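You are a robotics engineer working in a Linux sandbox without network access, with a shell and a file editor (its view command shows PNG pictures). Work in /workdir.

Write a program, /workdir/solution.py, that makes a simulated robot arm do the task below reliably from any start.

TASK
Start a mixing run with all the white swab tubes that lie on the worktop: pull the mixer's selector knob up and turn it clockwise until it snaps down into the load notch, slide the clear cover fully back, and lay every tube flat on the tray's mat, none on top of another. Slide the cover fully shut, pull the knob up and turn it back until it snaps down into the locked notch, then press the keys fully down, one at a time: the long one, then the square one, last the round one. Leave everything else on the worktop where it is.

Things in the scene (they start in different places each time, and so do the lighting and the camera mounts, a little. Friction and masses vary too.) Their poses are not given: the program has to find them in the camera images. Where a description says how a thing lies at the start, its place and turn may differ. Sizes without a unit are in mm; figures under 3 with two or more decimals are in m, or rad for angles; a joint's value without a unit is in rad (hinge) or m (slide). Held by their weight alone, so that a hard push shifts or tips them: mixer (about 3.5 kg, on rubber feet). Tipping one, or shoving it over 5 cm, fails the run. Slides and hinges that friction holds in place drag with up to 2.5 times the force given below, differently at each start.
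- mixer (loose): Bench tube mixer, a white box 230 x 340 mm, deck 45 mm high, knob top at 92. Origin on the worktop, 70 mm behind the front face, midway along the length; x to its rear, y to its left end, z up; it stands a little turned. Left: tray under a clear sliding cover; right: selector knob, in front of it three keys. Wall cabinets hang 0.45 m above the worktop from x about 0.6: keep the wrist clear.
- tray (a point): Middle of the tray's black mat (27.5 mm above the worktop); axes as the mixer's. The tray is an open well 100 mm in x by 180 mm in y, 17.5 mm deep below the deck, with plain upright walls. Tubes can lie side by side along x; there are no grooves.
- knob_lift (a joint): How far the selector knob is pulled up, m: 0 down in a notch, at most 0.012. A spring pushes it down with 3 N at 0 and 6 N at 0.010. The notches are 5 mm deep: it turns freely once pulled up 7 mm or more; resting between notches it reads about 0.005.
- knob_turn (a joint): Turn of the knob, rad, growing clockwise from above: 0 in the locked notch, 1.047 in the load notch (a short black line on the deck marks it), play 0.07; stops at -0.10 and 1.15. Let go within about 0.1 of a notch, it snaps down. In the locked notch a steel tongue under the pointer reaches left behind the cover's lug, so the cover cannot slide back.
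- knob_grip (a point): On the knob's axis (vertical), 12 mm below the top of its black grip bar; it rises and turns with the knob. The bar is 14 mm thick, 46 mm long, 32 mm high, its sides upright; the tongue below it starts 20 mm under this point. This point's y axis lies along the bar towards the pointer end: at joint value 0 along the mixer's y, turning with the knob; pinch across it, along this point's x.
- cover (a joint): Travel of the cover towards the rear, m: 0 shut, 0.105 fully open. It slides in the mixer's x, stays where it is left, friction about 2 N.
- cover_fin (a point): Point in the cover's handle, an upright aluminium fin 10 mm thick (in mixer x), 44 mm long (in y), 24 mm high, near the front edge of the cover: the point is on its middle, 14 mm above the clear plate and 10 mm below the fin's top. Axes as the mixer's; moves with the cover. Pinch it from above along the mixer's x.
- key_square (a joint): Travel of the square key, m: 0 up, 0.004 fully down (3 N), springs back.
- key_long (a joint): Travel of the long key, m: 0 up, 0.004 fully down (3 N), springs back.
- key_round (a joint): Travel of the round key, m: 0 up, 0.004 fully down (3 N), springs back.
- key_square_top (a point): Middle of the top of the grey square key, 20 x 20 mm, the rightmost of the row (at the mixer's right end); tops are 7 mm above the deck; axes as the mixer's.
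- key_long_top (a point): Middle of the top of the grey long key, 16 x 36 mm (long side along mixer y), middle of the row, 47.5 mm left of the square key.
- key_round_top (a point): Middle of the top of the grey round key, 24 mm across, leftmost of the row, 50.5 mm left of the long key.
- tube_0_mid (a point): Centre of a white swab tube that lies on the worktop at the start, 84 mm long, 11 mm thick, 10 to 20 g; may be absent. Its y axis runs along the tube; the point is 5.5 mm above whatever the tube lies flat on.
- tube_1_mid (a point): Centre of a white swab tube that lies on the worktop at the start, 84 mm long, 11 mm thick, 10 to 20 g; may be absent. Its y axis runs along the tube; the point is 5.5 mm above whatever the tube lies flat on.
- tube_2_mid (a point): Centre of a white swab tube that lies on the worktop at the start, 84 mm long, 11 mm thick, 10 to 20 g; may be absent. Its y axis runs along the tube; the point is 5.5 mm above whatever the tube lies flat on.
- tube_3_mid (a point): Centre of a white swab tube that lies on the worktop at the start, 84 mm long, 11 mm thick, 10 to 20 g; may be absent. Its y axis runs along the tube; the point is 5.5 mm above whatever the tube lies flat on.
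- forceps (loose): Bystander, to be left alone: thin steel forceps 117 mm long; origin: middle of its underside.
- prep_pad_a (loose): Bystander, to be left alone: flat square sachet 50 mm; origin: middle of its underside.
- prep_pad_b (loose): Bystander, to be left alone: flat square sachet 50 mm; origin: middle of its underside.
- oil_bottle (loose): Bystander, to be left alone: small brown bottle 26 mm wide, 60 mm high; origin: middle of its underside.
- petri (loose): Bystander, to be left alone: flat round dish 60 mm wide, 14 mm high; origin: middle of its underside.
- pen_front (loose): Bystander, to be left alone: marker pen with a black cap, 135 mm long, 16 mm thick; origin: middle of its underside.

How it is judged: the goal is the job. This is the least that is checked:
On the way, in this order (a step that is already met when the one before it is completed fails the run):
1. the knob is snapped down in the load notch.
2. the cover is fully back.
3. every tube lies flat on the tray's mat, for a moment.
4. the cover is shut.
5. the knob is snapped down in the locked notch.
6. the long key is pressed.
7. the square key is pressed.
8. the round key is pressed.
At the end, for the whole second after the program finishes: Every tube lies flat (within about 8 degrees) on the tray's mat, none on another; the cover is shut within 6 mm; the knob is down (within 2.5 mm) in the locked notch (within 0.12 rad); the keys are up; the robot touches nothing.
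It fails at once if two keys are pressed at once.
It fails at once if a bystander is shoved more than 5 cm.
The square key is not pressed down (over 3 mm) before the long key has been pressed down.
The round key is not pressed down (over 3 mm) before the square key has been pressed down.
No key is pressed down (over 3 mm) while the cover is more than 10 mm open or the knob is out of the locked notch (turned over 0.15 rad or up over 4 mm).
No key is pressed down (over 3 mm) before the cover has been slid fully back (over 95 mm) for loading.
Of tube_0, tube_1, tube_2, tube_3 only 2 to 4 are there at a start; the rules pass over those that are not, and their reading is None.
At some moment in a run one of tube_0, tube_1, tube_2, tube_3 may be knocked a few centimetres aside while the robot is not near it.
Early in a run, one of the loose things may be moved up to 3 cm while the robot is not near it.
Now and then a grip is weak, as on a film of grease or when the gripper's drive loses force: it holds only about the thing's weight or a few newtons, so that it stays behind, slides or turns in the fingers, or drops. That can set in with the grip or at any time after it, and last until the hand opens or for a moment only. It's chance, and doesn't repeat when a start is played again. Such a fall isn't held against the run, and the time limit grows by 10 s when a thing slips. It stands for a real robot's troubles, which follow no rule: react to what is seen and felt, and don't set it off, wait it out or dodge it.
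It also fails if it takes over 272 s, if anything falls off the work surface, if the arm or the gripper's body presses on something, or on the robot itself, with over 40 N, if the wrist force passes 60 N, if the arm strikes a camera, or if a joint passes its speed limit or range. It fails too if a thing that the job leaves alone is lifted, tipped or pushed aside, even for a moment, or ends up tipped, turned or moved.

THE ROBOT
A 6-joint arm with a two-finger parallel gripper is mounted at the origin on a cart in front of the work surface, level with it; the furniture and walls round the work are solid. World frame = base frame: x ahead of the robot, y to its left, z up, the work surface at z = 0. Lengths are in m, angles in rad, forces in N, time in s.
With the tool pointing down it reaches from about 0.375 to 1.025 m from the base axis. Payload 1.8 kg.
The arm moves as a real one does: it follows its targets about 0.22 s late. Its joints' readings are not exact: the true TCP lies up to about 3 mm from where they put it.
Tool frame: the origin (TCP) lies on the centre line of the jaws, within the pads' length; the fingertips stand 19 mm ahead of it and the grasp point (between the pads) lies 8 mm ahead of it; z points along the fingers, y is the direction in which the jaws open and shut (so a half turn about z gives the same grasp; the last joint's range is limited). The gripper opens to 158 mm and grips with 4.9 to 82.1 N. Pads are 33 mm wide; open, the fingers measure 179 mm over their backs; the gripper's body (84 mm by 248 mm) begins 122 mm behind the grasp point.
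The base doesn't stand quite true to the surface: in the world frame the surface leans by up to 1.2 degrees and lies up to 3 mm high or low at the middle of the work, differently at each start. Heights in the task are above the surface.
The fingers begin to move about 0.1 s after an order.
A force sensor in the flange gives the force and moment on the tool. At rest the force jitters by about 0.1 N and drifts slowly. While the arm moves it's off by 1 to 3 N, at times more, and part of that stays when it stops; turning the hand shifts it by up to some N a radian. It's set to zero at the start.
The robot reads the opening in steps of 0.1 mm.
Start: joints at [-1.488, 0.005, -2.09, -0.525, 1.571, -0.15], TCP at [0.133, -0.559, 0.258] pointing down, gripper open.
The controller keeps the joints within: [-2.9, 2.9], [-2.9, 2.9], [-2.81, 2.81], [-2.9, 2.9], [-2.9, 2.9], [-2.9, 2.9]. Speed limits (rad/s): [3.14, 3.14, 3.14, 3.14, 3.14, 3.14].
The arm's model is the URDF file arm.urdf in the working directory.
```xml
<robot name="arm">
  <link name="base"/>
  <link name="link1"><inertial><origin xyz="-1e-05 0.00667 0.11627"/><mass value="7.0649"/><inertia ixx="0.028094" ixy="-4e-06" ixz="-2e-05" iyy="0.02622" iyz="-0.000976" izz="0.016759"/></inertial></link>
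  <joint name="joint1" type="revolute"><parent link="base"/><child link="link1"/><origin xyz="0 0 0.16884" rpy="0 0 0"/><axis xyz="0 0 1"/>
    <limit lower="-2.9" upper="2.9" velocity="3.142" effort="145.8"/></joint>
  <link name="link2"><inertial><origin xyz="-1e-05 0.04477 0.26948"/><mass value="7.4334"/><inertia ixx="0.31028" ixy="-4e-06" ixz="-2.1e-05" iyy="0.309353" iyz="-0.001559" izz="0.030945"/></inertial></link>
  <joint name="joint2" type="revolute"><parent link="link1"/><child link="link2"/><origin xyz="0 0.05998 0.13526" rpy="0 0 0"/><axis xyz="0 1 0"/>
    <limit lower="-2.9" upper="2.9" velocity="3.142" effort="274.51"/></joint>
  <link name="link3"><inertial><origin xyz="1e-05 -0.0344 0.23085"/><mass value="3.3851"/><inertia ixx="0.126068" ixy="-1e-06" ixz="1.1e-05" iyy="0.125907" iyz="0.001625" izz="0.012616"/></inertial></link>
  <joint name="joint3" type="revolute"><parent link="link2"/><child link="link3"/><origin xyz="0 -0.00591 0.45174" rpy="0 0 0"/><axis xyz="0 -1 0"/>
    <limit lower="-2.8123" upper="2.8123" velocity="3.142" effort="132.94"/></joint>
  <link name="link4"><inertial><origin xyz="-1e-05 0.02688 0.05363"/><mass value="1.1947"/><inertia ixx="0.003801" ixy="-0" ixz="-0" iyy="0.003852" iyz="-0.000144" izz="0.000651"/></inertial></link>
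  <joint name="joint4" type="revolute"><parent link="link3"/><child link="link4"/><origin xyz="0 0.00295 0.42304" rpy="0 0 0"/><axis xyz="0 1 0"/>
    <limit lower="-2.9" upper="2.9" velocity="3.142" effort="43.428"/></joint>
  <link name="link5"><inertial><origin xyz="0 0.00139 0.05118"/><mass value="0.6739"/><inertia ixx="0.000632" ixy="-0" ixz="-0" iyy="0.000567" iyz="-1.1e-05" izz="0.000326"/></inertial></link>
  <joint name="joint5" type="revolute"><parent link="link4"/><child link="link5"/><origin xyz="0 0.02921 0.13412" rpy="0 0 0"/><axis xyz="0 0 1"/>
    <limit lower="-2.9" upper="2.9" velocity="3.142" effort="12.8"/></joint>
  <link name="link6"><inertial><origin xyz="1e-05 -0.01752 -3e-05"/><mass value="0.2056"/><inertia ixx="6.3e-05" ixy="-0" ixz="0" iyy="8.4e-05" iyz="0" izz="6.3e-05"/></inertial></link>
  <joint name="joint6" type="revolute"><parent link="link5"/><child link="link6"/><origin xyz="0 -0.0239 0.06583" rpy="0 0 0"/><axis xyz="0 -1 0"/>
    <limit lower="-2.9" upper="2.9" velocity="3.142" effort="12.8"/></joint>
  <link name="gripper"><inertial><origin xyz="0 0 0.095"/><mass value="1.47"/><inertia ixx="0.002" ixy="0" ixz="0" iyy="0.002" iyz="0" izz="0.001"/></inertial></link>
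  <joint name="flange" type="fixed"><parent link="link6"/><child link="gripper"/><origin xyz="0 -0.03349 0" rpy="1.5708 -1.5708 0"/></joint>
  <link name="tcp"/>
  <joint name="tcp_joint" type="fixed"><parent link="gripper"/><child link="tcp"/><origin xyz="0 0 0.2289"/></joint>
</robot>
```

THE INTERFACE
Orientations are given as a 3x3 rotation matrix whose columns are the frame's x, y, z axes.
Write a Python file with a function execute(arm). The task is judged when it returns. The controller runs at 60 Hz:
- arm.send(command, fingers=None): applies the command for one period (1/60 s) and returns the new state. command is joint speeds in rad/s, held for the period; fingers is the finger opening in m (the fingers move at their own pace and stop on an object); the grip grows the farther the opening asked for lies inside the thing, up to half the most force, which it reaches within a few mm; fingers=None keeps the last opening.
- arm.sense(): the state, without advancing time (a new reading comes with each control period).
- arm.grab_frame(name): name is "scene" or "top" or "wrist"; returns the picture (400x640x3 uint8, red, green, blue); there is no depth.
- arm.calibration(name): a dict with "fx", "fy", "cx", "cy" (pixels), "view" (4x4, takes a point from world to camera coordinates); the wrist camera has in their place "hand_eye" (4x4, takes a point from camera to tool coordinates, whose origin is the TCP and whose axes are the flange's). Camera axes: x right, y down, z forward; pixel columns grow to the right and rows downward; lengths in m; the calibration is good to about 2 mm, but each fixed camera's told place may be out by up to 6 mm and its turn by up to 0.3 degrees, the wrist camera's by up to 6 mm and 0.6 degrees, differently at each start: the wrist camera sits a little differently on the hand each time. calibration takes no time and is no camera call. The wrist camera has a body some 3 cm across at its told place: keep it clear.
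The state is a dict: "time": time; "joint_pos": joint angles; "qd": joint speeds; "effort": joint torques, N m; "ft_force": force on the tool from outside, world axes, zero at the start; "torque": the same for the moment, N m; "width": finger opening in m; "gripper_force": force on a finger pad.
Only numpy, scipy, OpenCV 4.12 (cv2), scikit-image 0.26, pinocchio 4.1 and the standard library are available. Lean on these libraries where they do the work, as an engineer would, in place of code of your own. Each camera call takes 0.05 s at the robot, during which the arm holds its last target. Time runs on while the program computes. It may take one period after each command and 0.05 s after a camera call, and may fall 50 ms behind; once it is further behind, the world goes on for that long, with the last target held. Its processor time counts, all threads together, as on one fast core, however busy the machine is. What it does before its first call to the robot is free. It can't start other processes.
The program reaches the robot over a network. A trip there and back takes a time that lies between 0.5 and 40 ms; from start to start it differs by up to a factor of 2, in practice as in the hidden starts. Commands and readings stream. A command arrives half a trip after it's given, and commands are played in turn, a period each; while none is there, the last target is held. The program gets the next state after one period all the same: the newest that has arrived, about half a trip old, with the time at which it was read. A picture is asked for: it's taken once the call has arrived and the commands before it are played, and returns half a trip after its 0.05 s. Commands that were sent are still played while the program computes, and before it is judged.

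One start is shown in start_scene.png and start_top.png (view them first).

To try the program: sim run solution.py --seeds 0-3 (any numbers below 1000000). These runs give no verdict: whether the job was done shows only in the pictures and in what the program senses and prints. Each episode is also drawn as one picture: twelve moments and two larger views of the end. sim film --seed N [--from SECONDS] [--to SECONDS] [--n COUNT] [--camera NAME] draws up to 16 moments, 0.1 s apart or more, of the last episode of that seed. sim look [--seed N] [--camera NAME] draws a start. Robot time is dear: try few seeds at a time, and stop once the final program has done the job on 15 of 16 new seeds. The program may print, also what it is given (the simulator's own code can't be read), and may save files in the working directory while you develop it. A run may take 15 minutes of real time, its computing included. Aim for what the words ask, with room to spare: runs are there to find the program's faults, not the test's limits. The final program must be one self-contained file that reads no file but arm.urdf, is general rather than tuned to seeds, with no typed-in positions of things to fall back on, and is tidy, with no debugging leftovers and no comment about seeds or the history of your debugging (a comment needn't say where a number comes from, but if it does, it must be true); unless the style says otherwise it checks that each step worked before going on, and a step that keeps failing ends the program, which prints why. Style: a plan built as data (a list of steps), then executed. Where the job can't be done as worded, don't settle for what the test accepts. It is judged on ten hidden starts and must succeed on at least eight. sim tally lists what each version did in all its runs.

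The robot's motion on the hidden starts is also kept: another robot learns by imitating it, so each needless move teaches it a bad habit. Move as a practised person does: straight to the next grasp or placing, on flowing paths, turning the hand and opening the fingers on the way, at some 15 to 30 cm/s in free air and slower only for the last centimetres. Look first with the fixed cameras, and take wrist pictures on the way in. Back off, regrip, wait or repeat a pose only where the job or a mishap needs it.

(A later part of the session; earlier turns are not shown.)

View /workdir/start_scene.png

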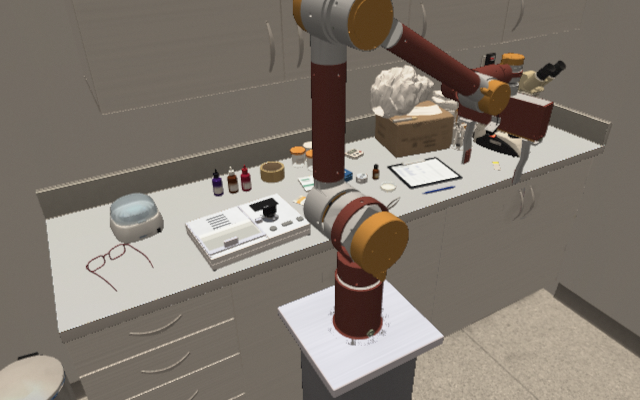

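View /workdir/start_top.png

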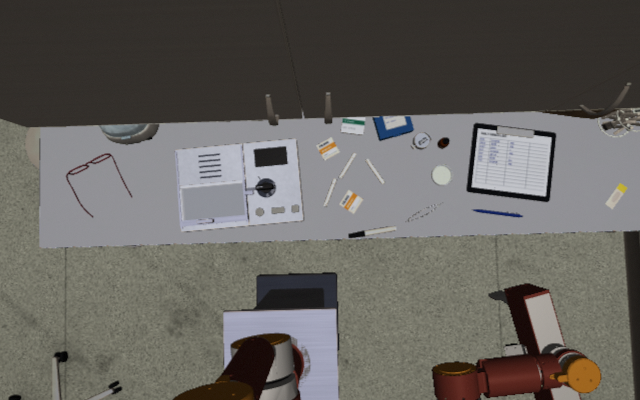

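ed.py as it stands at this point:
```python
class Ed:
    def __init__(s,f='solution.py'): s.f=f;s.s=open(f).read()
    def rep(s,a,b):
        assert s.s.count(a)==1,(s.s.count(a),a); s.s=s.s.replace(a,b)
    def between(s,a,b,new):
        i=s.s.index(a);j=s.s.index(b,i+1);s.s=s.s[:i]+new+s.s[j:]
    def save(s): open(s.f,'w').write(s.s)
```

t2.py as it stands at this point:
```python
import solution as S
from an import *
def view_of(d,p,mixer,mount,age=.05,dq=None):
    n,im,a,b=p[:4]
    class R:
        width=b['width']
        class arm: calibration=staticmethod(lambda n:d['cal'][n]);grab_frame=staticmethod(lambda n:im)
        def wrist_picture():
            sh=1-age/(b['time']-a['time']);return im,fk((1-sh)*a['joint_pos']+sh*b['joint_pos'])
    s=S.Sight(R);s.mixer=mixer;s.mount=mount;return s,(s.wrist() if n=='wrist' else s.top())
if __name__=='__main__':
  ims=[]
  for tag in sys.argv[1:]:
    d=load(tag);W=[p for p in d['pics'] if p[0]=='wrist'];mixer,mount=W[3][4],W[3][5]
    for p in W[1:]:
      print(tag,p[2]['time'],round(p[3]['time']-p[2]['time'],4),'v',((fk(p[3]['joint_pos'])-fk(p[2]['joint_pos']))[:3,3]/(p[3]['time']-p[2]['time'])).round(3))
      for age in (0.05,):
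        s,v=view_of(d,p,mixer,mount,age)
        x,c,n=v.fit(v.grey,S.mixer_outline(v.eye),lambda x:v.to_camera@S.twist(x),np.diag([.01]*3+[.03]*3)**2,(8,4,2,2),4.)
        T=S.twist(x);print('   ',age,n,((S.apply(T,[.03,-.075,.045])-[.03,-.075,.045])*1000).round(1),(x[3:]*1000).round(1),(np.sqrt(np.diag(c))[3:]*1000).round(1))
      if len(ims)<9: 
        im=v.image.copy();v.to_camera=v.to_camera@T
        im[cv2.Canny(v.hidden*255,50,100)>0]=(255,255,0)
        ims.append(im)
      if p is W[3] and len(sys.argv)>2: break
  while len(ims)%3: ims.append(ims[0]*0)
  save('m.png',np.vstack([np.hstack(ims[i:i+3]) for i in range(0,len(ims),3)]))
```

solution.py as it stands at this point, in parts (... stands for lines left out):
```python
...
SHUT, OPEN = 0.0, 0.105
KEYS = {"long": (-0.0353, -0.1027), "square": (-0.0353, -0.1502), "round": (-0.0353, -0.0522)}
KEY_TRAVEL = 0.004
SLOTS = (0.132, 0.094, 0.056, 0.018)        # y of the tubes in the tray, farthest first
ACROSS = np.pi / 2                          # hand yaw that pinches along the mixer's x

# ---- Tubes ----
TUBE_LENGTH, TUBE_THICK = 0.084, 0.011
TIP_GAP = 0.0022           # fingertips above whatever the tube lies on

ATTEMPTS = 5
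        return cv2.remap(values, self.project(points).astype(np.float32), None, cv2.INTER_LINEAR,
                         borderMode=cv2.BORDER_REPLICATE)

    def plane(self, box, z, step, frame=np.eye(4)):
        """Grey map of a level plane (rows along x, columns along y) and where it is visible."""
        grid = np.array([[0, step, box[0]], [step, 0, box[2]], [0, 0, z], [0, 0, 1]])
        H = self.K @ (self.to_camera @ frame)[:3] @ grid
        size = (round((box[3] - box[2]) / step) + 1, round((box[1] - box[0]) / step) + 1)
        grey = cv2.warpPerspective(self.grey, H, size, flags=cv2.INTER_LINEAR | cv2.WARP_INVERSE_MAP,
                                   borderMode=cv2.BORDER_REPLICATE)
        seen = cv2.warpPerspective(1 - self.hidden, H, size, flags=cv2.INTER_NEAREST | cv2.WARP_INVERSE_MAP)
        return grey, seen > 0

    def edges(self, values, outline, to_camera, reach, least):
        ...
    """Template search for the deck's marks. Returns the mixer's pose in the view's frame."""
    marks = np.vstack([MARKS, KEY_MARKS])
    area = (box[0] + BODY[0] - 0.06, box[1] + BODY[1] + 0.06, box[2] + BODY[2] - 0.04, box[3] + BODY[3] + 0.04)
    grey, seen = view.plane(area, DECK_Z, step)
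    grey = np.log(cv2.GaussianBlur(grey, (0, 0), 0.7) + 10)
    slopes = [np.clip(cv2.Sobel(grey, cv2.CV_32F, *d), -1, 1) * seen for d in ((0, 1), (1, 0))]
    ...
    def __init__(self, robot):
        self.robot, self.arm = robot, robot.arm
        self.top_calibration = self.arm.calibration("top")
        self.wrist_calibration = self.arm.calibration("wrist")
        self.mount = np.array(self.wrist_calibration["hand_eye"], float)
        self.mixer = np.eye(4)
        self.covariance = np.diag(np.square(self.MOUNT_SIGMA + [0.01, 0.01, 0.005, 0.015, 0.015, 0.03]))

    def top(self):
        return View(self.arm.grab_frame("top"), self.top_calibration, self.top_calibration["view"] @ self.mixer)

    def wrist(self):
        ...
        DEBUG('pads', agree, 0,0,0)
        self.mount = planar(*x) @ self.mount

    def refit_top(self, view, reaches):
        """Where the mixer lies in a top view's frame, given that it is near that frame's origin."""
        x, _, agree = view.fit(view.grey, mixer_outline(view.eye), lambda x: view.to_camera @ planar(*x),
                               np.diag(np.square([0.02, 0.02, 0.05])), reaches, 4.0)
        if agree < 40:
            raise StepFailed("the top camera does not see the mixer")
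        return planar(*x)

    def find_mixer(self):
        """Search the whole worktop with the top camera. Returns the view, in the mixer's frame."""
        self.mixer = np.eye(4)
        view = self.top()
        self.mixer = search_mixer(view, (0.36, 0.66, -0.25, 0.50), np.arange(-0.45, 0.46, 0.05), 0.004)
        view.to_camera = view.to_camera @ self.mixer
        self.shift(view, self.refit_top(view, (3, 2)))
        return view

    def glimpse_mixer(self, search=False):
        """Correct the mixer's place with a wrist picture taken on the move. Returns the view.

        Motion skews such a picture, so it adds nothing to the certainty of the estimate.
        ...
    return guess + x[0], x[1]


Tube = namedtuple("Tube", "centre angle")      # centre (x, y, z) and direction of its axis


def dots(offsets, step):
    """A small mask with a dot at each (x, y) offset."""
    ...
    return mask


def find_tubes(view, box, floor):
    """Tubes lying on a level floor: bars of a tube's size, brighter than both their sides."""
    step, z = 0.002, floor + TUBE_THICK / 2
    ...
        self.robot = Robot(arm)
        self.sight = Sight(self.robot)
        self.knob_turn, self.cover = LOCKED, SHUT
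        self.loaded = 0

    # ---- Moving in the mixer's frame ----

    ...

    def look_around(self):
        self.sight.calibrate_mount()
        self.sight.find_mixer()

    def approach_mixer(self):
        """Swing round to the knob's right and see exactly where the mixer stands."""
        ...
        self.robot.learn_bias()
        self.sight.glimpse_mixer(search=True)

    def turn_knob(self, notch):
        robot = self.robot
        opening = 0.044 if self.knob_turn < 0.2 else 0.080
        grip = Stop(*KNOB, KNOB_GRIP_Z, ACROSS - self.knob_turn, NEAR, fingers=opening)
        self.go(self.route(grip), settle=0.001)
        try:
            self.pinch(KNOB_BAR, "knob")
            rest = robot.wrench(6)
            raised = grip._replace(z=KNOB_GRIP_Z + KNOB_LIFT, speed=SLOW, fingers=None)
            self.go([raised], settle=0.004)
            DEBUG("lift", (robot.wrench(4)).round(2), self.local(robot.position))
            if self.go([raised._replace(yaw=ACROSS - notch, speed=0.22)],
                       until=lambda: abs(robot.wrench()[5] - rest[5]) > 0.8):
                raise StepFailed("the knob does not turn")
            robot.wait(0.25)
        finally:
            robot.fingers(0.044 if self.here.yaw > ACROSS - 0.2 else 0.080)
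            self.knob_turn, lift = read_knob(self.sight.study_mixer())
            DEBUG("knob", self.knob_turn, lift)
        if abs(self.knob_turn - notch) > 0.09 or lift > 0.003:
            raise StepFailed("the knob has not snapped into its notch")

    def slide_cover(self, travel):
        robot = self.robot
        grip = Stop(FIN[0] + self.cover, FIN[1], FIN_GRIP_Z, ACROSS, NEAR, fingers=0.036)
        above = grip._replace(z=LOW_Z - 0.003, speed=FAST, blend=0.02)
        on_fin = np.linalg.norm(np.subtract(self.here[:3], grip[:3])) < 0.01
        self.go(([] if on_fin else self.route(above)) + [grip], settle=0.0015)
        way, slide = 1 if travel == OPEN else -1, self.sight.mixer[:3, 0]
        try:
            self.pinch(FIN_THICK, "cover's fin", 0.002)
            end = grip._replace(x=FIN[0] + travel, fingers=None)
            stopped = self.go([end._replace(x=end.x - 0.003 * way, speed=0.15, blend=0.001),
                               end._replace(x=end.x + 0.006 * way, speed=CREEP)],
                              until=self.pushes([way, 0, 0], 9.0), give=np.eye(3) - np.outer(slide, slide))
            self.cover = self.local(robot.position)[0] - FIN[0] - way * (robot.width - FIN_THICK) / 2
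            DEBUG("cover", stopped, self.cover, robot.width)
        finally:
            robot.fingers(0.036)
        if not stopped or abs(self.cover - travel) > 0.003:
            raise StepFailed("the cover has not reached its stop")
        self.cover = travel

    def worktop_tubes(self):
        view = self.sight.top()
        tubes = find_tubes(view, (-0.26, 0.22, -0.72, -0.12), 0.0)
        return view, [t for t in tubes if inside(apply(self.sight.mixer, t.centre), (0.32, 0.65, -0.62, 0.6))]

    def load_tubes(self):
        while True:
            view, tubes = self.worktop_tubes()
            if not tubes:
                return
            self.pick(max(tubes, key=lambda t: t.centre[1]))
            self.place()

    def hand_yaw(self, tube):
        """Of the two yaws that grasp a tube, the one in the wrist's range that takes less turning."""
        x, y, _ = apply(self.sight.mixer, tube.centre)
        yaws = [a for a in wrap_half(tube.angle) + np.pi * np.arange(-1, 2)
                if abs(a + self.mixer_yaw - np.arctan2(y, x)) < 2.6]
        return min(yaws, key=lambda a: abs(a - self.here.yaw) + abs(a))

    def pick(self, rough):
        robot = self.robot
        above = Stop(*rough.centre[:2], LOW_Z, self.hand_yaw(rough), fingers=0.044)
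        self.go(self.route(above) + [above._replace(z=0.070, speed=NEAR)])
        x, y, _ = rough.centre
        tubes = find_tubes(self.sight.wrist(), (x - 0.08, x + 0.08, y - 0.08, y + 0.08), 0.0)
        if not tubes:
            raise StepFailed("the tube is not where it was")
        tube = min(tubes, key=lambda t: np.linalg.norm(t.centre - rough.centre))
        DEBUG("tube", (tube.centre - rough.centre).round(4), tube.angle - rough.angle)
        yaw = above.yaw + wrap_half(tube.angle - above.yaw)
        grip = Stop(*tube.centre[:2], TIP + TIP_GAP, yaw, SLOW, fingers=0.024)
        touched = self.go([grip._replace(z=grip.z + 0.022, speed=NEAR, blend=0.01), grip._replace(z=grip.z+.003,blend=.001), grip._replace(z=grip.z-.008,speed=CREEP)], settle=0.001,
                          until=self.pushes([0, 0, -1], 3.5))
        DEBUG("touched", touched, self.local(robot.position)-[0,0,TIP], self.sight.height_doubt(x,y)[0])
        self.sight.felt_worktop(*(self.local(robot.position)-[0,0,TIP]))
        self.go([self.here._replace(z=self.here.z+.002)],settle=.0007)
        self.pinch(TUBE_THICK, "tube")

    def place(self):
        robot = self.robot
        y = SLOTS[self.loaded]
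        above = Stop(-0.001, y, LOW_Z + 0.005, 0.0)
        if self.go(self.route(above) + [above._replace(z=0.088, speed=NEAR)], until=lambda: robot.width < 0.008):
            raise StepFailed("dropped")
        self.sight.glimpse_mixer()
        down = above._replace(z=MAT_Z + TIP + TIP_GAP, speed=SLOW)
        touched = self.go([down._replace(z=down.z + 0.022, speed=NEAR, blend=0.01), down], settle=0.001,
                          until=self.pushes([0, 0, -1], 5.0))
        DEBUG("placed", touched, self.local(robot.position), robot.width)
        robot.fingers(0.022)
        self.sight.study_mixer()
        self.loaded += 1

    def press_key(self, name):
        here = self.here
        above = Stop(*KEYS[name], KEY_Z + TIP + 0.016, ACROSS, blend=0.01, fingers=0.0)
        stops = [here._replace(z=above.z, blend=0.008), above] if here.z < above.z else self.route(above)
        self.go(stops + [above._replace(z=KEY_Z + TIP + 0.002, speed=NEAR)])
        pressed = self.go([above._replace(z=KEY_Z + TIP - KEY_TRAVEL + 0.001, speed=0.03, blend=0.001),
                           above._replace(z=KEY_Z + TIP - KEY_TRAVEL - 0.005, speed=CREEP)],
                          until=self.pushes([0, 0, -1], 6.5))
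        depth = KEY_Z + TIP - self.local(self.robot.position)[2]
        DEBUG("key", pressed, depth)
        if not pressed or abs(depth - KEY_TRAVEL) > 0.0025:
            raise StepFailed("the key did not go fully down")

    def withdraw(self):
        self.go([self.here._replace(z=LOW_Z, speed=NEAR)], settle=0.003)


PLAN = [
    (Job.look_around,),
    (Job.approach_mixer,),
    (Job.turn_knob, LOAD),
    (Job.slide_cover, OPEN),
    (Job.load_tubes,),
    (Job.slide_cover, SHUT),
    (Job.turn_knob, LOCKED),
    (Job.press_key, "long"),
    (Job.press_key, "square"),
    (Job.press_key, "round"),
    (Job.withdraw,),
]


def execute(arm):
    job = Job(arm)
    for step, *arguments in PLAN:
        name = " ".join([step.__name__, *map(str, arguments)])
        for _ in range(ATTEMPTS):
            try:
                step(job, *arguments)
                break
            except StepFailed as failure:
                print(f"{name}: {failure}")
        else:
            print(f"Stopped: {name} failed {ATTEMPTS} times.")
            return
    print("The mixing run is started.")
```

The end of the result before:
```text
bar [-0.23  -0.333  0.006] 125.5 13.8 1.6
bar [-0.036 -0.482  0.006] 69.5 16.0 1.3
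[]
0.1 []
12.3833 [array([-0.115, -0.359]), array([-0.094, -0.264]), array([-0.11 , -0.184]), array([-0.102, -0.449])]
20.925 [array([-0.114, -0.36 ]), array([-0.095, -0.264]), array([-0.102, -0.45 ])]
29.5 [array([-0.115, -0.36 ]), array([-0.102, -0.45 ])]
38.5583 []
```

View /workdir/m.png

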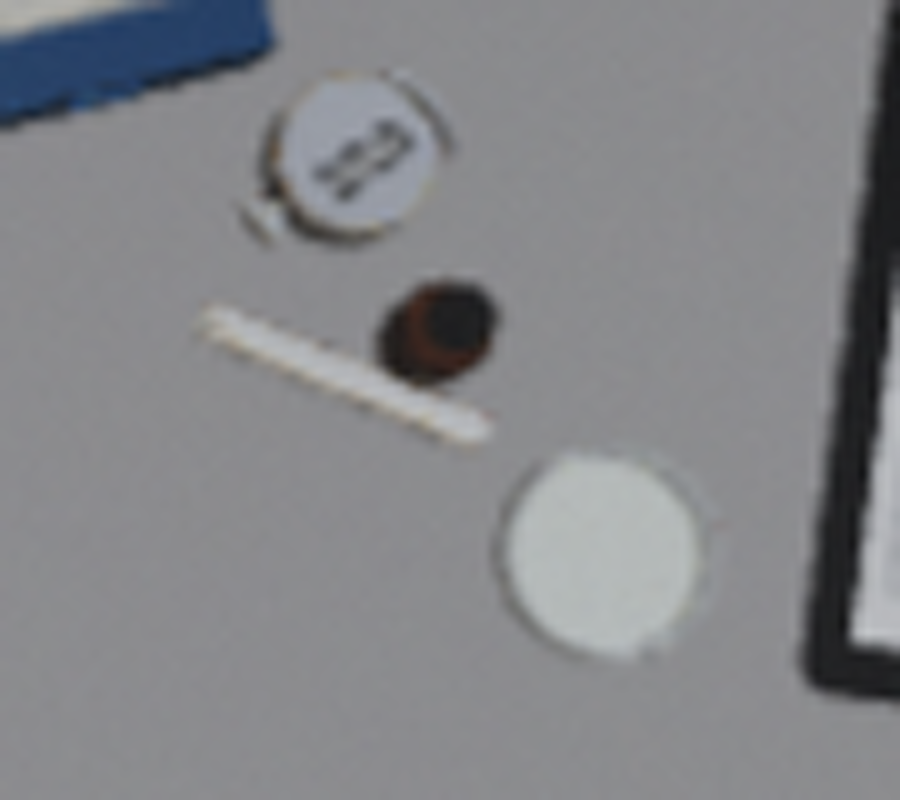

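```bash
cd /workdir; python - <<'E'
from ed import Ed
e=Ed()
e.between("def find_tubes(","def DEBUG",'''def find_tubes(view, box, floor, longest=0.094):
    """Tubes lying on the worktop or the deck: bars of a tube's size, brighter than both their sides."""
    step, z = 0.002, floor + TUBE_THICK / 2
    cells, grey, seen = view.plane(box, z, step)
    seen &= inside(cells, BODY, 0.003) == (floor > 0)
    grey = cv2.GaussianBlur(np.log(grey + 10), (0, 0), 0.7)
    angles, scores = np.arange(24) * np.pi / 24, []
    for angle in angles:
        along, across = heading(angle), heading(angle + np.pi / 2)
        stroke = dots(np.outer(np.linspace(-0.008, 0.008, 9), along), step).astype(np.float32)
        smooth = cv2.filter2D(grey, -1, stroke / stroke.sum())
        ridge = (smooth - cv2.dilate(smooth, dots(np.outer((-0.0095, 0.0095), across), step))) * seen
        scores.append(cv2.erode(ridge, dots(np.outer((-0.03, -0.01, 0.01, 0.03), along), step),
                                borderType=cv2.BORDER_CONSTANT, borderValue=0))
    scores = np.array(scores)
    score, tubes = scores.max(axis=0), []
    for _ in range(24):
        _, peak, _, (column, row) = cv2.minMaxLoc(score)
        if peak < 0.02:
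            break
        angle = angles[scores[:, row, column].argmax()]
        reach = np.round(heading(angle)[::-1] * 0.03 / step).astype(int)
        cv2.line(score, (column, row) - reach, (column, row) + reach, 0, 7)
        tube = measure_tube(view, Tube(np.r_[cells[row, column], z], angle), longest)
        if tube and all(np.linalg.norm(tube.centre - other.centre) > 0.008 for other in tubes):
            tubes.append(tube)
    return tubes


def strip(tube, along, across):
    """A grid of points round a tube, by distances along and across its axis."""
    u, v = np.meshgrid(along, across, indexing="ij")
    return apply(planar(*tube.centre[:2], tube.angle, tube.centre[2]), np.stack([u, v, 0 * u], axis=-1))


def extent(profile, places, level):
    """Ends of the stretch round the middle in which a profile passes `level`; short dips are bridged."""
    step = places[1] - places[0]
    labels, _ = ndimage.label(ndimage.binary_closing(profile > level, np.ones(round(0.003 / step) | 1)))
    label = labels[len(labels) // 2]
    return places[np.flatnonzero(labels == label)[[0, -1]]] + (-step / 2, step / 2) if label else np.zeros(2)


def measure_tube(view, tube, longest):
    """Refine a rough tube by its outline against the floor; None if it is not like a tube."""
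    u, v = np.arange(-70, 71) * 0.001, np.arange(-28, 29) * 0.0005
    body, core = np.abs(u) < 0.03, np.abs(v) < 0.0046
    patch = view.sample(strip(tube, u[body], v), view.image).astype(np.float32)
    flanks = patch[::2, np.abs(v) > 0.009].reshape(-1, 3)
    floor = np.median(flanks, axis=0)
    if np.median(np.linalg.norm(flanks - floor, axis=1)) > 0.03 * (np.linalg.norm(floor) + 50):
        return None
    light = np.maximum(cv2.blur(patch - floor, (1, 5)).sum(axis=2), 1e-3) ** 2 * (np.abs(v) < 0.008)
    crest = np.c_[u[body], light @ v / light.sum(axis=1)] * 1000
    du, dv, u0, v0 = cv2.fitLine(crest.astype(np.float32), cv2.DIST_L1, 0, 0.01, 0.001).ravel()
    tube = Tube(strip(tube, [u0 / 1000], [v0 / 1000])[0, 0], tube.angle + np.arctan(dv / du))

    patch = view.sample(strip(tube, u, v), view.image).astype(np.float32)
    section = np.linalg.norm(np.median(patch[body], axis=0) - floor, axis=1)
    sides = extent(section, v, 0.3 * section[core].max())
    differs = np.linalg.norm(cv2.blur(patch, (3, 1)) - floor, axis=2)
    spine = differs[:, core].mean(axis=1) - np.minimum(differs[:, v < -0.01].mean(axis=1), differs[:, v > 0.01].mean(axis=1))
    ends = extent(spine, u, 0.35 * np.median(spine[body]))
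    DEBUG("bar", tube.centre.round(3), round(np.ptp(ends) * 1000, 1), round(np.ptp(sides) * 1000, 1), 0)
    if not (0.072 < np.ptp(ends) < longest and 0.005 < np.ptp(sides) < 0.0145):
        return None
    if patch[np.abs(u - ends.mean()) < np.ptp(ends) / 2 - 0.003][:, core].mean(axis=(1, 2)).min() < 0.55 * floor.mean():
        return None         # the pen, with its black cap
    return Tube(strip(tube, [ends.mean()], [sides.mean()])[0, 0], wrap_half(tube.angle))


def tube_level(view):
    """The grey level half way between the tray's black mat and the white deck."""
    _, mat, mat_seen = view.plane(WELL, MAT_Z, 0.005)
    _, deck, deck_seen = view.plane((-0.02, 0.09, -0.045, -0.025), DECK_Z, 0.005)
    return (np.percentile(mat[mat_seen], 20) + np.median(deck[deck_seen])) / 2


def survey_tray(view):
    """The tubes in a clear view of the tray: those that lie flat on the mat, and those that do not."""
    z, step = MAT_Z + TUBE_THICK / 2, 0.001
    cells, grey, seen = view.plane(np.add(WELL, (0.001, -0.003, 0.005, -0.005)), z, step)
    bright = ndimage.binary_opening((grey > tube_level(view)) & seen, np.ones((4, 4)))
    labels, count = ndimage.label(bright)
    flat, astray = [], []
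    for label in range(1, count + 1):
        points = cells[labels == label]
        if len(points) < 120:
            continue
        centre, size, angle = cv2.minAreaRect((points * 1000).astype(np.float32))
        centre, angle = np.array(centre) / 1000, np.radians(angle + 90 * (size[1] > size[0]))
        length, breadth = max(size) / 1000, min(size) / 1000
        abreast = max(1, round(breadth / TUBE_THICK))
        DEBUG("blob", centre.round(3), round(angle, 2), length, breadth, len(points))
        if length > 0.078 and len(points) * step ** 2 > 0.7 * length * breadth:
            flat += [Tube(np.r_[centre + heading(angle + np.pi / 2) * (k - (abreast - 1) / 2) * TUBE_THICK, z],
                          wrap_half(angle)) for k in range(abreast)]
        elif abreast == 1:
            # It leans on the rim: its middle is half a length from the end that is down on the mat.
            ends = centre + np.outer((-1, 1), heading(angle)) * length / 2
            room = [min(x - WELL[0], WELL[1] - x, y - WELL[2], WELL[3] - y) for x, y in ends]
            low, high = ends[np.argsort(room)[::-1]]
            middle = low + (high - low) / length * (TUBE_LENGTH / 2 - 0.002)
            astray.append(Tube(np.r_[middle, z + (DECK_Z - MAT_Z) * TUBE_LENGTH / 2 / max(length, 0.04)], wrap_half(angle)))
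        else:
            # Tubes lie across each other: take the longest straight run in the heap.
            lines = cv2.HoughLinesP((labels == label).astype(np.uint8), 2, np.pi / 90, 40, minLineLength=50)
            if lines is not None:
                a, b = cells[lines[0, 0, 1::2], lines[0, 0, ::2]]
                astray.append(Tube(np.r_[(a + b) / 2, z + TUBE_THICK / 2], wrap_half(np.arctan2(*(b - a)[::-1]))))
    return flat, astray


def lies_there(view, tube):
    """Whether the visible part of a tube's place in the tray is white."""
    points = strip(tube, np.linspace(-0.034, 0.034, 18), np.linspace(-0.006, 0.006, 5))
    visible = ~view.sample(points, view.hidden).all(axis=1)
    white = (view.sample(points, view.grey) > tube_level(view)).any(axis=1)
    return not visible.any() or white[visible].mean() > 0.75


def worktop_obstacles(view, tube):
    """Points round a tube on the worktop at which a picture shows something else."""
    points = strip(tube, np.arange(-40, 41) * 0.0015, np.arange(-30, 31) * 0.0015)
    patch = cv2.blur(view.sample(points, view.image).astype(np.float32), (2, 2))
    open_floor = ~inside(points, BODY)
    floor = np.median(patch[open_floor], axis=0)
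    taken = np.linalg.norm(patch - floor, axis=2) > 0.07 * np.linalg.norm(floor)
    return points[taken | ~open_floor][:, :2]


def mixer_obstacles(tube, others):
    """Points of the mixer, and of other tubes, that stand higher than the underside of a tube on it."""
    points = strip(tube, np.arange(-40, 41) * 0.0015, np.arange(-30, 31) * 0.0015).reshape(-1, 3)[:, :2]
    if tube.centre[2] < DECK_Z + 0.003:
        taken = ~inside(points, WELL, -0.003)
    else:
        taken = np.linalg.norm(points - KNOB, axis=1) < 0.027
        taken |= np.linalg.norm(points - KNOB - 0.04 * heading(np.pi / 2 - LOAD), axis=1) < 0.016
        taken |= inside(points, (FIN[0] + OPEN, FIN[0] + OPEN, FIN[1] - 0.017, FIN[1] + 0.017), 0.006)
        taken |= on_keys(points)
    return np.vstack([points[taken]] + [
        strip(other, np.linspace(-0.042, 0.042, 40), (-0.0055, 0.0055)).reshape(-1, 3)[:, :2] for other in others])


def on_keys(points):
    x, y = KEYS["long"]
    return inside(points, (x, x, KEYS["square"][1], KEYS["round"][1]), 0.013)


def plan_grasp(tube, obstacles):
    """How far from a tube's middle to pinch it, how wide to open, and the room this leaves the fingers."""
    u, v = np.abs((obstacles - tube.centre[:2]) @ planar(0, 0, tube.angle)[:2, :2]).T
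    along = (obstacles - tube.centre[:2]) @ heading(tube.angle)
    other = (v > 0.009) | (u > TUBE_LENGTH / 2 + 0.005)
    along, v = along[other], v[other]
    options = []
    for offset in (0, -0.007, 0.007, -0.014, 0.014, -0.02, 0.02, -0.026, 0.026):
        for opening in (0.024, 0.017):
            room = np.maximum(np.abs(along - offset) - 0.0165, v - opening / 2 - 0.011).min(initial=1)
            options.append((min(room, 0.005) - 0.02 * abs(offset) + 0.1 * opening, Grasp(offset, opening, room)))
    return max(options)[1]


''')
e.rep('''Tube = namedtuple("Tube", "centre angle")      # centre (x, y, z) and direction of its axis
''','''Tube = namedtuple("Tube", "centre angle")      # centre (x, y, z) and direction of its axis
Grasp = namedtuple("Grasp", "offset opening room")
''')
e.rep('"""Grey map of a level plane (rows along x, columns along y) and where it is visible."""','"""A level plane as a map (rows along x, columns along y): each cell\'s (x, y), grey and visibility."""')
e.rep("def plane(self, box, z, step, frame=np.eye(4)):","def plane(self, box, z, step):")
e.rep("(self.to_camera @ frame)[:3]","self.to_camera[:3]")
e.rep("        return grey, seen > 0","        return np.moveaxis(np.indices(grey.shape), 0, -1) * step + (box[0], box[2]), grey, seen > 0")
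e.rep("    grey, seen = view.plane(area","    _, grey, seen = view.plane(area")
e.between("    def refit_top(","    def find_mixer",'''    def refit_top(self, view, reaches):
        """Where the mixer lies in a top view's frame, given that it is near that frame's origin."""
        x, _, agree = view.fit(view.grey, mixer_outline(view.eye), lambda x: view.to_camera @ planar(*x),
                               np.diag(np.square([0.02, 0.02, 0.05])), reaches, 4.0)
        if agree < 30:
            raise StepFailed("the top camera does not see the mixer")
        return planar(*x)

    def align_top(self, view):
        """Correct the top camera's told place by the mixer, which the wrist camera has measured."""
        try:
            error = apply(self.refit_top(view, (6, 3, 2)), np.r_[KNOB, 0])[:2] - KNOB
        except StepFailed:
            return
        DEBUG("top error", error)
        view.to_camera = view.to_camera @ planar(*error, 0)
        self.top_pose = view.to_camera @ np.linalg.inv(self.mixer)

''')
e.rep('self.top_calibration["view"] @ self.mixer)','self.top_pose @ self.mixer)')
e.rep('''        self.wrist_calibration = self.arm''','''        self.top_pose = np.array(self.top_calibration["view"], float)
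        self.wrist_calibration = self.arm''')

e.rep("SLOTS = (0.132, 0.094, 0.056, 0.018)        # y of the tubes in the tray, farthest first\n","")
e.rep("TIP_GAP = 0.0022           # fingertips above whatever the tube lies on","""TIP_GAP = 0.0015           # fingertips above whatever the tube lies on
WORKTOP = (0.32, 0.66, -0.62, 0.60)         # the part of it that is searched, in the world
RIGHT_OF_MIXER = (-0.30, 0.22, -0.76, -0.10)
ROUND_MIXER = (-0.30, 0.24, -0.76, 0.32)""")
e.rep('''        self.loaded = 0
''','''        self.tray = []              # the tubes that lie flat on the mat
        self.tray_known = True      # False after a mishap that may have changed that
        self.expected = 0           # how many tubes there are
''')
e.rep('''        self.sight.find_mixer()
''','''        self.expected = len(self.on_worktop(self.sight.find_mixer(), RIGHT_OF_MIXER))
''')
e.between("    def turn_knob(","    def press_key(",'''    def turn_knob(self, notch):
        robot = self.robot

        def opening():
            """Wide enough for the hand to turn round the bar, unless all is lined up anyway."""
            return 0.044 if max(abs(self.knob_turn), abs(self.here.yaw - ACROSS)) < 0.2 else 0.080

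        grip = Stop(*KNOB, KNOB_GRIP_Z, ACROSS - self.knob_turn, NEAR, fingers=opening())
        self.go(self.route(grip), settle=0.001)
        try:
            self.pinch(KNOB_BAR, "knob")
            raised = grip._replace(z=KNOB_GRIP_Z + KNOB_LIFT, speed=SLOW, fingers=None)
            self.go([raised], settle=0.004)
            rest = robot.wrench(4)
            DEBUG("lift", rest.round(2), self.local(robot.position))
            if rest[2] > -3.5:
                raise StepFailed("the knob stayed down")
            if self.go([raised._replace(yaw=ACROSS - notch, speed=0.22)],
                       until=lambda: abs(robot.wrench()[5] - rest[5]) > 0.8 or robot.width > KNOB_BAR + 0.004):
                raise StepFailed("the knob does not turn")
            robot.wait(0.25)
            self.knob_turn = notch
        finally:
            robot.fingers(opening())
            self.knob_turn, lift = read_knob(self.sight.study_mixer())
            DEBUG("knob", self.knob_turn, lift)
        if abs(self.knob_turn - notch) > 0.09 or lift > 0.003:
            raise StepFailed("the knob has not snapped into its notch")

    def slide_cover(self, travel):
        robot = self.robot
        grip = Stop(FIN[0] + self.cover, FIN[1], FIN_GRIP_Z, ACROSS, NEAR, fingers=0.036)
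        above = grip._replace(z=LOW_Z - 0.003, speed=FAST, blend=0.02)
        on_fin = np.linalg.norm(np.subtract(self.here[:3], grip[:3])) < 0.015
        self.go(([] if on_fin else self.route(above)) + [grip], settle=0.0015)
        way, slide = 1 if travel == OPEN else -1, self.sight.mixer[:3, 0]
        try:
            self.pinch(FIN_THICK, "cover's fin", 0.002)
            end = grip._replace(x=FIN[0] + travel, fingers=None)
            stopped = self.go([end._replace(x=end.x - 0.002 * way, speed=0.15, blend=0.001),
                               end._replace(x=end.x + 0.010 * way, speed=CREEP)],
                              until=self.pushes([way, 0, 0], 9.0), give=np.eye(3) - np.outer(slide, slide))
        finally:
            lag = way * (robot.width - FIN_THICK) / 2
            self.cover = np.clip(self.local(robot.position)[0] - FIN[0] - lag, SHUT, OPEN)
            DEBUG("cover", self.cover, robot.width)
            robot.fingers(max(0.036, robot.width + 0.01))
        if not stopped or abs(self.cover - travel) > 0.003:
            raise StepFailed("the cover has not reached its stop")
        self.cover = travel

    def load_tube(self, number):
        """Bring the number of tubes in the tray up to `number`."""
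        if len(self.tray) < number:
            choice = self.next_tube(number)
            if choice:
                self.lay(*self.pick(*choice))
        if len(self.tray) < number:
            raise StepFailed("the tube is not lying in the tray")

    def check_loaded(self):
        """Make sure that no tube is left outside the tray, loading any that is."""
        while not self.tray_known or len(self.tray) < self.expected or self.on_worktop(self.sight.top(), RIGHT_OF_MIXER):
            choice = self.next_tube(self.expected)
            if choice is None:
                return
            self.lay(*self.pick(*choice))

    # ---- Handling tubes ----

    def on_worktop(self, view, box, longest=0.094):
        return [tube for tube in find_tubes(view, box, 0.0, longest)
                if inside(apply(self.sight.mixer, tube.centre), WORKTOP)]

    def easiest(self, view, tubes):
        """The tube with room for the fingers that is nearest the tray, and its grasp."""
        choices = [(tube, plan_grasp(tube, worktop_obstacles(view, tube))) for tube in tubes]
        return max(choices, key=lambda c: (c[1].room > 0.002, c[1].offset == 0, c[0].centre[1]))

    def next_tube(self, wanted):
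        """The next tube to fetch and its grasp; None if the tray turns out to hold the wanted number."""
        here = self.here
        if here.y < BODY[2]:
            # A pick went wrong or the tube fell: it should be close by.
            self.go([here._replace(z=max(here.z, LOW_Z), speed=NEAR, fingers=0.060)], settle=0.003)
            view = self.sight.wrist()
            tubes = self.on_worktop(view, (here.x - 0.13, here.x + 0.13, here.y - 0.13, here.y + 0.13))
            if tubes:
                tube = min(tubes, key=lambda t: np.linalg.norm(t.centre[:2] - here[:2]))
                return tube, plan_grasp(tube, worktop_obstacles(view, tube))
        elif self.tray_known and self.free_slot() is not None:
            view = self.sight.top()
            if not self.tray:
                self.sight.align_top(view)
            tubes = self.on_worktop(view, RIGHT_OF_MIXER)
            self.expected = max(self.expected, len(self.tray) + len(tubes))
            if tubes:
                return self.easiest(view, tubes)
        return self.search(wanted)

    def search(self, wanted):
        """Stand back from the tray, take stock of it, and look everywhere for a tube to fetch."""
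        self.go(self.route(Stop(-0.062, 0.070, LOW_Z + 0.005, 0.0, fingers=0.044)), settle=0.001)
        wrist, top = self.sight.study_mixer(), self.sight.top()
        self.tray, astray = survey_tray(wrist)
        self.tray_known = not astray
        if not astray and len(self.tray) >= wanted and not self.on_worktop(top, RIGHT_OF_MIXER):
            return None
        if not astray and self.free_slot() is None:
            astray = [max(self.tray, key=lambda tube: abs(tube.angle))]
            self.tray = [tube for tube in self.tray if tube is not astray[0]]
        if not astray:
            for view, longest in ((top, 0.094), (wrist, 0.094), (top, 0.110)):
                tubes = self.on_worktop(view, ROUND_MIXER, longest)
                if tubes:
                    return self.easiest(view, tubes)
            astray = find_tubes(wrist, np.add(BODY, (-0.02, 0.02, -0.02, 0.02)), DECK_Z)
        if not astray:
            raise StepFailed("a tube is missing")
        return astray[0], plan_grasp(astray[0], mixer_obstacles(astray[0], self.tray))

    def free_slot(self):
        """The y farthest from the worktop's tubes at which a tube and the fingers fit into the tray."""
        for beside, wall in ((0.032, 0.033), (0.023, 0.026)):
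            for y in np.arange(WELL[3] - wall, WELL[2] + wall - 1e-4, -0.002):
                if all(abs(y - tube.centre[1]) > beside + 0.005 + 0.042 * abs(np.sin(tube.angle)) for tube in self.tray):
                    return y
        return None

    def hand_yaw(self, tube):
        """Of the two yaws that grasp a tube, the one in the wrist's range that takes less turning."""
        x, y, _ = apply(self.sight.mixer, tube.centre)
        yaws = [a for a in wrap_half(tube.angle) + np.pi * np.arange(-1, 2)
                if abs(a + self.mixer_yaw - np.arctan2(y, x)) < 2.6]
        return min(yaws, key=lambda a: abs(a - self.here.yaw) + abs(a))

    def pick(self, tube, grasp):
        """Pinch a tube. Returns the grip and how far ahead of it, along the tool's x, the tube's middle is."""
        robot, sight = self.robot, self.sight
        floor, offset = tube.centre[2] - TUBE_THICK / 2, grasp.offset * heading(tube.angle)
        above = Stop(*(tube.centre[:2] + offset), LOW_Z, self.hand_yaw(tube), fingers=0.052)
        x, y, _ = tube.centre
        if floor > MAT_Z / 2:
            self.tray_known = False
            above = above._replace(z=HIGH_Z - 0.01, fingers=grasp.opening)
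            self.go([self.here._replace(z=above.z), above])
        else:
            self.go(self.route(above) + [above._replace(z=0.075, speed=NEAR)])
            view = sight.wrist()
            seen = self.on_worktop(view, (x - 0.1, x + 0.1, y - 0.1, y + 0.1), 0.110)
            if not seen:
                raise StepFailed("the tube is not where it was")
            nearest = min(seen, key=lambda other: np.linalg.norm(other.centre - tube.centre))
            DEBUG("tube", (nearest.centre - tube.centre).round(4), wrap_half(nearest.angle - tube.angle), grasp)
            if np.linalg.norm(nearest.centre - tube.centre) > 0.018:
                raise StepFailed("the tube has moved")
            tube = nearest
        yaw = above.yaw + wrap_half(tube.angle - above.yaw)
        grip = Stop(*(tube.centre[:2] + offset), floor + TIP + TIP_GAP, yaw, SLOW, 0.001, grasp.opening)
        fingertips = strip(Tube(np.array(grip[:3]), yaw), np.linspace(-0.017, 0.017, 5), np.linspace(-0.023, 0.023, 7))
        if floor > MAT_Z and on_keys(fingertips).any():
            grip = grip._replace(z=max(grip.z, KEY_Z + TIP + 0.0005))
        unsure = floor == 0 and sight.height_doubt(x, y)[0] > 0.001
        lowest = grip._replace(z=grip.z - 0.007 * unsure, speed=CREEP if unsure else 0.03)
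        if self.go([grip._replace(z=grip.z + 0.024, speed=NEAR, blend=0.01), grip._replace(z=grip.z + 0.002), lowest],
                   settle=0.001, until=self.pushes([0, 0, -1], 4.0)):
            touch = self.local(robot.position) - (0, 0, TIP)
            DEBUG("touched", touch, unsure)
            if floor == 0 and abs(touch[2]) < 0.005 and grasp.room > 0:
                sight.felt_worktop(*touch)
            robot.target[2] += TIP_GAP
        self.pinch(TUBE_THICK, "tube")
        return self.here, -offset @ heading(yaw)

    def lay(self, grip, ahead):
        """Carry the pinched tube to the tray and lay it down along the mixer's x."""
        robot, y = self.robot, self.free_slot()
        if y is None:
            robot.fingers(0.022)
            raise StepFailed("there is no room in the tray")
        above = Stop(-0.001 - ahead, y, LOW_Z + 0.005, 0.0)
        pad_forces = deque(maxlen=6)

        def dropped():
            return robot.width < TUBE_THICK - 0.003

        def weak_over_worktop():
            pad_forces.append(robot.state["gripper_force"])
            return max(pad_forces) < 8 and self.local(robot.position)[1] < BODY[2] - 0.06

        try:
            if self.go(self.route(above) + [above._replace(z=0.090, speed=NEAR)],
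                       until=lambda: dropped() or weak_over_worktop()) and not dropped():
                self.go([grip._replace(z=max(self.here.z, grip.z + 0.005)), grip._replace(z=grip.z + 0.002, speed=NEAR)],
                        settle=0.002, until=lambda: dropped() or self.pushes([0, 0, -1], 5.0)())
                raise StepFailed("the grip on the tube is weak")
            for _ in range(3):
                if dropped():
                    raise StepFailed("the tube slipped out of the fingers")
                end = self.held_tube_end(self.sight.glimpse_mixer(), ahead)
                DEBUG("end", end, ahead)
                if end is not None:
                    break
                ahead += 0.012
                self.go([self.here._replace(x=-0.001 - ahead)], settle=0.003)
            else:
                end = ahead + TUBE_LENGTH / 2
            down = Stop(max(-0.001 + TUBE_LENGTH / 2 - end, -0.03), y, MAT_Z + TIP + TIP_GAP, 0.0, SLOW)
            self.go([down._replace(z=down.z + 0.026, speed=NEAR, blend=0.01), down], settle=0.001,
                    until=self.pushes([0, 0, -1], 5.0))
            DEBUG("placed", self.local(robot.position), robot.width)
            if dropped() or self.local(robot.position)[2] > down.z + 0.004:
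                raise StepFailed("the tube did not come down flat")
        except StepFailed:
            self.tray_known &= self.here.y < BODY[2]
            robot.fingers(0.022)
            robot.wait(0.4)
            raise
        robot.fingers(0.022)
        self.tray.append(Tube(np.array([-0.001, y, MAT_Z + TUBE_THICK / 2]), 0.0))
        view = self.sight.study_mixer()
        self.tray_known &= all(lies_there(view, tube) for tube in self.tray)
        DEBUG("known", self.tray_known)

    def held_tube_end(self, view, ahead):
        """How far along the tool's x the held tube reaches; None if it ends beyond the black mat."""
        reach = np.arange(0.012, ahead + TUBE_LENGTH / 2 + 0.009, 0.0005)
        tube = Tube(np.array([0, 0, TIP + TIP_GAP - TUBE_THICK / 2]), 0.0)
        points = apply(np.linalg.inv(self.sight.mixer) @ view.tool, strip(tube, reach, np.linspace(-0.003, 0.003, 5)))
        dark = np.flatnonzero(view.sample(points, view.grey).max(axis=1) < tube_level(view))
        return reach[dark[0]] if dark.size else None

''')
e.between("PLAN = [","    print(\"The mixing",'''def make_plan(tubes):
    """The job as a list of (step, arguments...)."""
    return [
        (Job.approach_mixer,),
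        (Job.turn_knob, LOAD),
        (Job.slide_cover, OPEN),
        *((Job.load_tube, number + 1) for number in range(tubes)),
        (Job.check_loaded,),
        (Job.slide_cover, SHUT),
        (Job.turn_knob, LOCKED),
        *((Job.press_key, name) for name in ("long", "square", "round")),
        (Job.withdraw,),
    ]


def run(job, step, *arguments):
    """Do one step, trying again if it fails. Returns whether it was done."""
    name = " ".join([step.__name__, *map(str, arguments)])
    for _ in range(ATTEMPTS):
        try:
            step(job, *arguments)
            return True
        except StepFailed as failure:
            reason = failure
            print(f"{name}: {reason}")
    print(f"Stopped: {name} failed {ATTEMPTS} times; last, {reason}.")
    return False


def execute(arm):
    job = Job(arm)
    if run(job, Job.look_around) and all(run(job, *step) for step in make_plan(job.expected)):
    ''')
e.save()
E
sed -i 's/^save(.m2.png.*$//; s/,\[(float(b\[1\]).*/,[(float(b[1]),float(b[2])) for b in bars if 65<b[1]<112])/' tv.py; OMP_NUM_THREADS=1 python tv.py | cut -c1-220; python - <<'E'
from t2 import *
for tag in (11839,12483,14235):
  d=load(tag)
  for p in d['pics'][2:]:
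    s,v=view_of(d,p,p[4],p[5]);bars=[];S.DEBUG=lambda *a:bars.append(a[2:4])
    h=S.apply(np.linalg.inv(p[4]),fk(p[3]['joint_pos'])[:3,3])
    if p[0]=='top':
        T=S.find_tubes(v,S.RIGHT_OF_MIXER,0);print('top',p[3]['time'],[(t.centre[:2].round(3),np.round(S.plan_grasp(t,S.worktop_obstacles(v,t)),3)) for t in T])
    elif h[1]<-.17:
        T=S.find_tubes(v,(h[0]-.1,h[0]+.1,h[1]-.1,h[1]+.1),0);print('  wrist',[(t.centre[:2].round(4),round(t.angle,3)) for t in T],np.array(bars))
E
```

```text
10 112 [ 2.4 -1.4 -4.6] [-0.  -1.4  6.2] 4 [(86.0, 11.5), (80.0, 7.5), (84.0, 7.5), (84.0, 7.5), (75.0, 18.0)]
11 102 [-4.6 -3.1 -4.8] [ 0.   0.2 -0.9] 4 [(82.0, 11.0), (84.0, 12.0), (82.0, 8.0), (83.0, 7.5)]
12 112 [-1.4  1.8  3.4] [-0.  -0.1  0.3] 4 [(82.0, 9.0), (84.0, 9.0), (81.0, 9.0), (81.0, 8.5), (95.0, 10.5), (80.0, 18.0)]
13 92 [-5.8  0.6  1.1] [ 0.   0.3 -1.4] 2 [(85.0, 8.5), (84.0, 8.5)]
14 109 [-3.1 -1.5 -0.7] [-0.  -0.7  3.4] 4 [(83.0, 11.0), (82.0, 7.5), (89.0, 7.5), (82.0, 12.0), (108.0, 17.5), (68.0, 14.5), (96.0, 17.5), (71.0, 11.5)]
15 104 [3.6 0.3 3.1] [-0.  -0.4  2. ] 4 [(86.0, 9.5), (84.0, 9.0), (85.0, 9.5), (85.0, 11.0), (102.0, 12.0), (71.0, 17.0), (73.0, 0.0)]
16 90 [-1.2 -2.5  1.1] [-0.  -0.8  3.6] 4 [(84.0, 8.5), (82.0, 8.0), (82.0, 8.5), (81.0, 8.5), (71.0, 15.5)]
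17 107 [-2.   3.4  3.5] [ 0.   1.  -4.8] 2 [(84.0, 12.0), (85.0, 8.5), (80.0, 17.0)]
18 111 [-3.4 -3.4  2. ] [ 0.   0.8 -3.6] 4 [(81.0, 10.5), (82.0, 7.0), (85.0, 6.5), (80.0, 11.5), (111.0, 18.0), (66.0, 15.0)]
19 109 [ 0.4  0.1 -1.2] [ 0.   1.3 -5.9] 3 [(81.0, 12.0), (84.0, 8.5), (84.0, 8.5), (73.0, 15.0)]
20 107 [-1.9  0.5  1. ] [-0.  -1.2  5.5] 2 [(82.0, 13.0), (86.0, 12.5)]
21 103 [-2.9  2.6  0.8] [-0.  -0.3  1.3] 4 [(80.0, 8.5), (81.0, 8.5), (82.0, 9.5), (82.0, 8.5)]
22 109 [-2.9 -0.3 -3.3] [-0.  -1.2  5.7] 4 [(82.0, 9.5), (83.0, 9.0), (82.0, 8.0), (103.0, 15.5), (85.0, 8.5), (74.0, 25.5)]
23 108 [-3.2 -2.   2.9] [ 0.   0.5 -2.1] 2 [(81.0, 7.5), (84.0, 10.0), (75.0, 17.5)]
24 111 [ 2.9  6.1 -1.3] [-0.  -1.1  4.9] 3 [(83.0, 11.5), (83.0, 10.0), (84.0, 9.5), (66.0, 15.5)]
25 112 [ 2.6 -1.3 -1. ] [-0.  -1.5  6.7] 2 [(84.0, 8.5), (81.0, 8.5), (95.0, 16.0), (72.0, 16.0)]
26 111 [-1.  -4.  -0.4] [ 0.   0.8 -3.6] 2 [(84.0, 9.5), (84.0, 9.0), (67.0, 16.5), (73.0, 19.0)]
27 107 [-6.3  2.2 -3.3] [-0.  -0.4  1.8] 3 [(81.0, 11.5), (81.0, 7.5), (82.0, 11.5), (69.0, 18.0)]
28 107 [ 0.2  4.9 -2.8] [-0.  -0.2  1. ] 2 [(86.0, 11.5), (100.0, 13.5), (82.0, 13.0), (106.0, 17.0), (74.0, 21.5)]
29 112 [-1.9 -2.7  1. ] [-0.  -2.3 10.5] 4 [(84.0, 8.0), (86.0, 8.0), (83.0, 8.5), (84.0, 11.0), (102.0, 15.5), (68.0, 19.5)]
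30 111 [-1.5 -0.8 -3.9] [-0.  -0.9  4.2] 2 [(83.0, 13.5), (83.0, 12.5), (68.0, 16.5), (70.0, 15.5)]
31 98 [-7.6  3.8  0.3] [ 0.   1.3 -6.1] 4 [(82.0, 12.5), (81.0, 8.5), (81.0, 8.0), (84.0, 13.5)]
32 112 [-1.7  0.7  2. ] [ 0.   1.4 -6.5] 2 [(84.0, 9.5), (83.0, 10.5), (102.0, 16.0)]
33 111 [-2.5  6.8 -0.5] [ 0.   1.1 -5. ] 3 [(83.0, 7.5), (98.0, 15.0), (82.0, 12.5), (85.0, 8.0), (91.0, 19.0)]
[0.0003 0.0003 0.0004 0.005  0.005  0.002  0.01   0.01   0.005  0.015  0.015  0.03  ]
BA: 1.9 -.6 .5 2.4 2.3 5.5 | -1.6 4.2 -3.6 2.4 -.6 7.2 | -2.6 1.8 2.9 3.7 4.1 3.6 | -2.4 -2.4 -1.4 .3 -3.4 -4.5   (rot +3 x, -1.6 y from the principal point)
[ 2.5 -1.5 -0.7] [-0.  -1.5  6.7]
[-1.5  3.4 -5. ] [-0.  -2.1  9.6]
[-1.8  0.5  1.6] [-0.  -0.8  3.4]
[-3.7 -3.  -3.1] [ 0.   0.8 -3.5]
top 12.3833 [(array([-0.115, -0.359]), array([0.   , 0.024, 1.   ])), (array([-0.094, -0.264]), array([0.   , 0.024, 0.003])), (array([-0.109, -0.184]), array([0.   , 0.024, 0.01 ])), (array([-0.102, -0.449]), array([0.   , 0.024, 1.   ]))]
  wrist [(array([-0.1109, -0.1876]), np.float64(1.479))] [[84. 10.]]
top 20.925 [(array([-0.115, -0.36 ]), array([0.   , 0.024, 1.   ])), (array([-0.095, -0.265]), array([-0.007,  0.024,  0.   ])), (array([-0.102, -0.45 ]), array([0.   , 0.024, 1.   ]))]
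  wrist [(array([-0.0967, -0.2683]), np.float64(-0.138))] [[83.   8.5]
 [25.  18. ]
 [49.  17. ]]
top 29.5 [(array([-0.115, -0.36 ]), array([0.   , 0.024, 0.024])), (array([-0.102, -0.45 ]), array([0.   , 0.024, 1.   ]))]
  wrist [(array([-0.116 , -0.3625]), np.float64(0.66))] [[85.   8.5]]
top 38.5583 [(array([-0.042, -0.486]), array([ 0.014,  0.024, -0.002]))]
top 12.5333 [(array([-0.178, -0.567]), array([0.   , 0.024, 1.   ])), (array([-0.093, -0.424]), array([0.   , 0.024, 1.   ])), (array([-0.187, -0.469]), array([0.   , 0.024, 0.017])), (array([-0.062, -0.307]), array([-0.026,  0.024, -0.001]))]
  wrist [(array([-0.061 , -0.3151]), np.float64(0.576))] [[85.   9.5]]
top 21.6083 [(array([-0.188, -0.471]), array([0.   , 0.024, 0.017])), (array([-0.092, -0.424]), array([0.007, 0.024, 0.01 ])), (array([-0.179, -0.568]), array([0.   , 0.024, 1.   ]))]
  wrist [(array([-0.0917, -0.4322]), np.float64(1.093))] [[86.   9.5]]
top 31.6 [(array([-0.179, -0.567]), array([0.   , 0.024, 1.   ])), (array([-0.187, -0.469]), array([0.   , 0.024, 0.014]))]
  wrist [(array([-0.1874, -0.4784]), np.float64(1.083))] [[86.   9.5]]
top 41.7833 [(array([-0.179, -0.567]), array([0.   , 0.024, 1.   ]))]
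  wrist [] [[106.   15. ]
 [ 49.   17.5]]
top 45.1 []
top 12.2833 [(array([-0.081, -0.486]), array([0.   , 0.024, 1.   ])), (array([-0.095, -0.376]), array([0.   , 0.024, 1.   ]))]
  wrist [(array([-0.093, -0.37 ]), np.float64(1.333))] [[118.   15. ]
 [ 86.   10.5]]
top 21.9417 [(array([-0.081, -0.487]), array([0.   , 0.024, 1.   ]))]
  wrist [(array([-0.0794, -0.479 ]), np.float64(-0.857))] [[83. 11.]]
top 32.1 []
```

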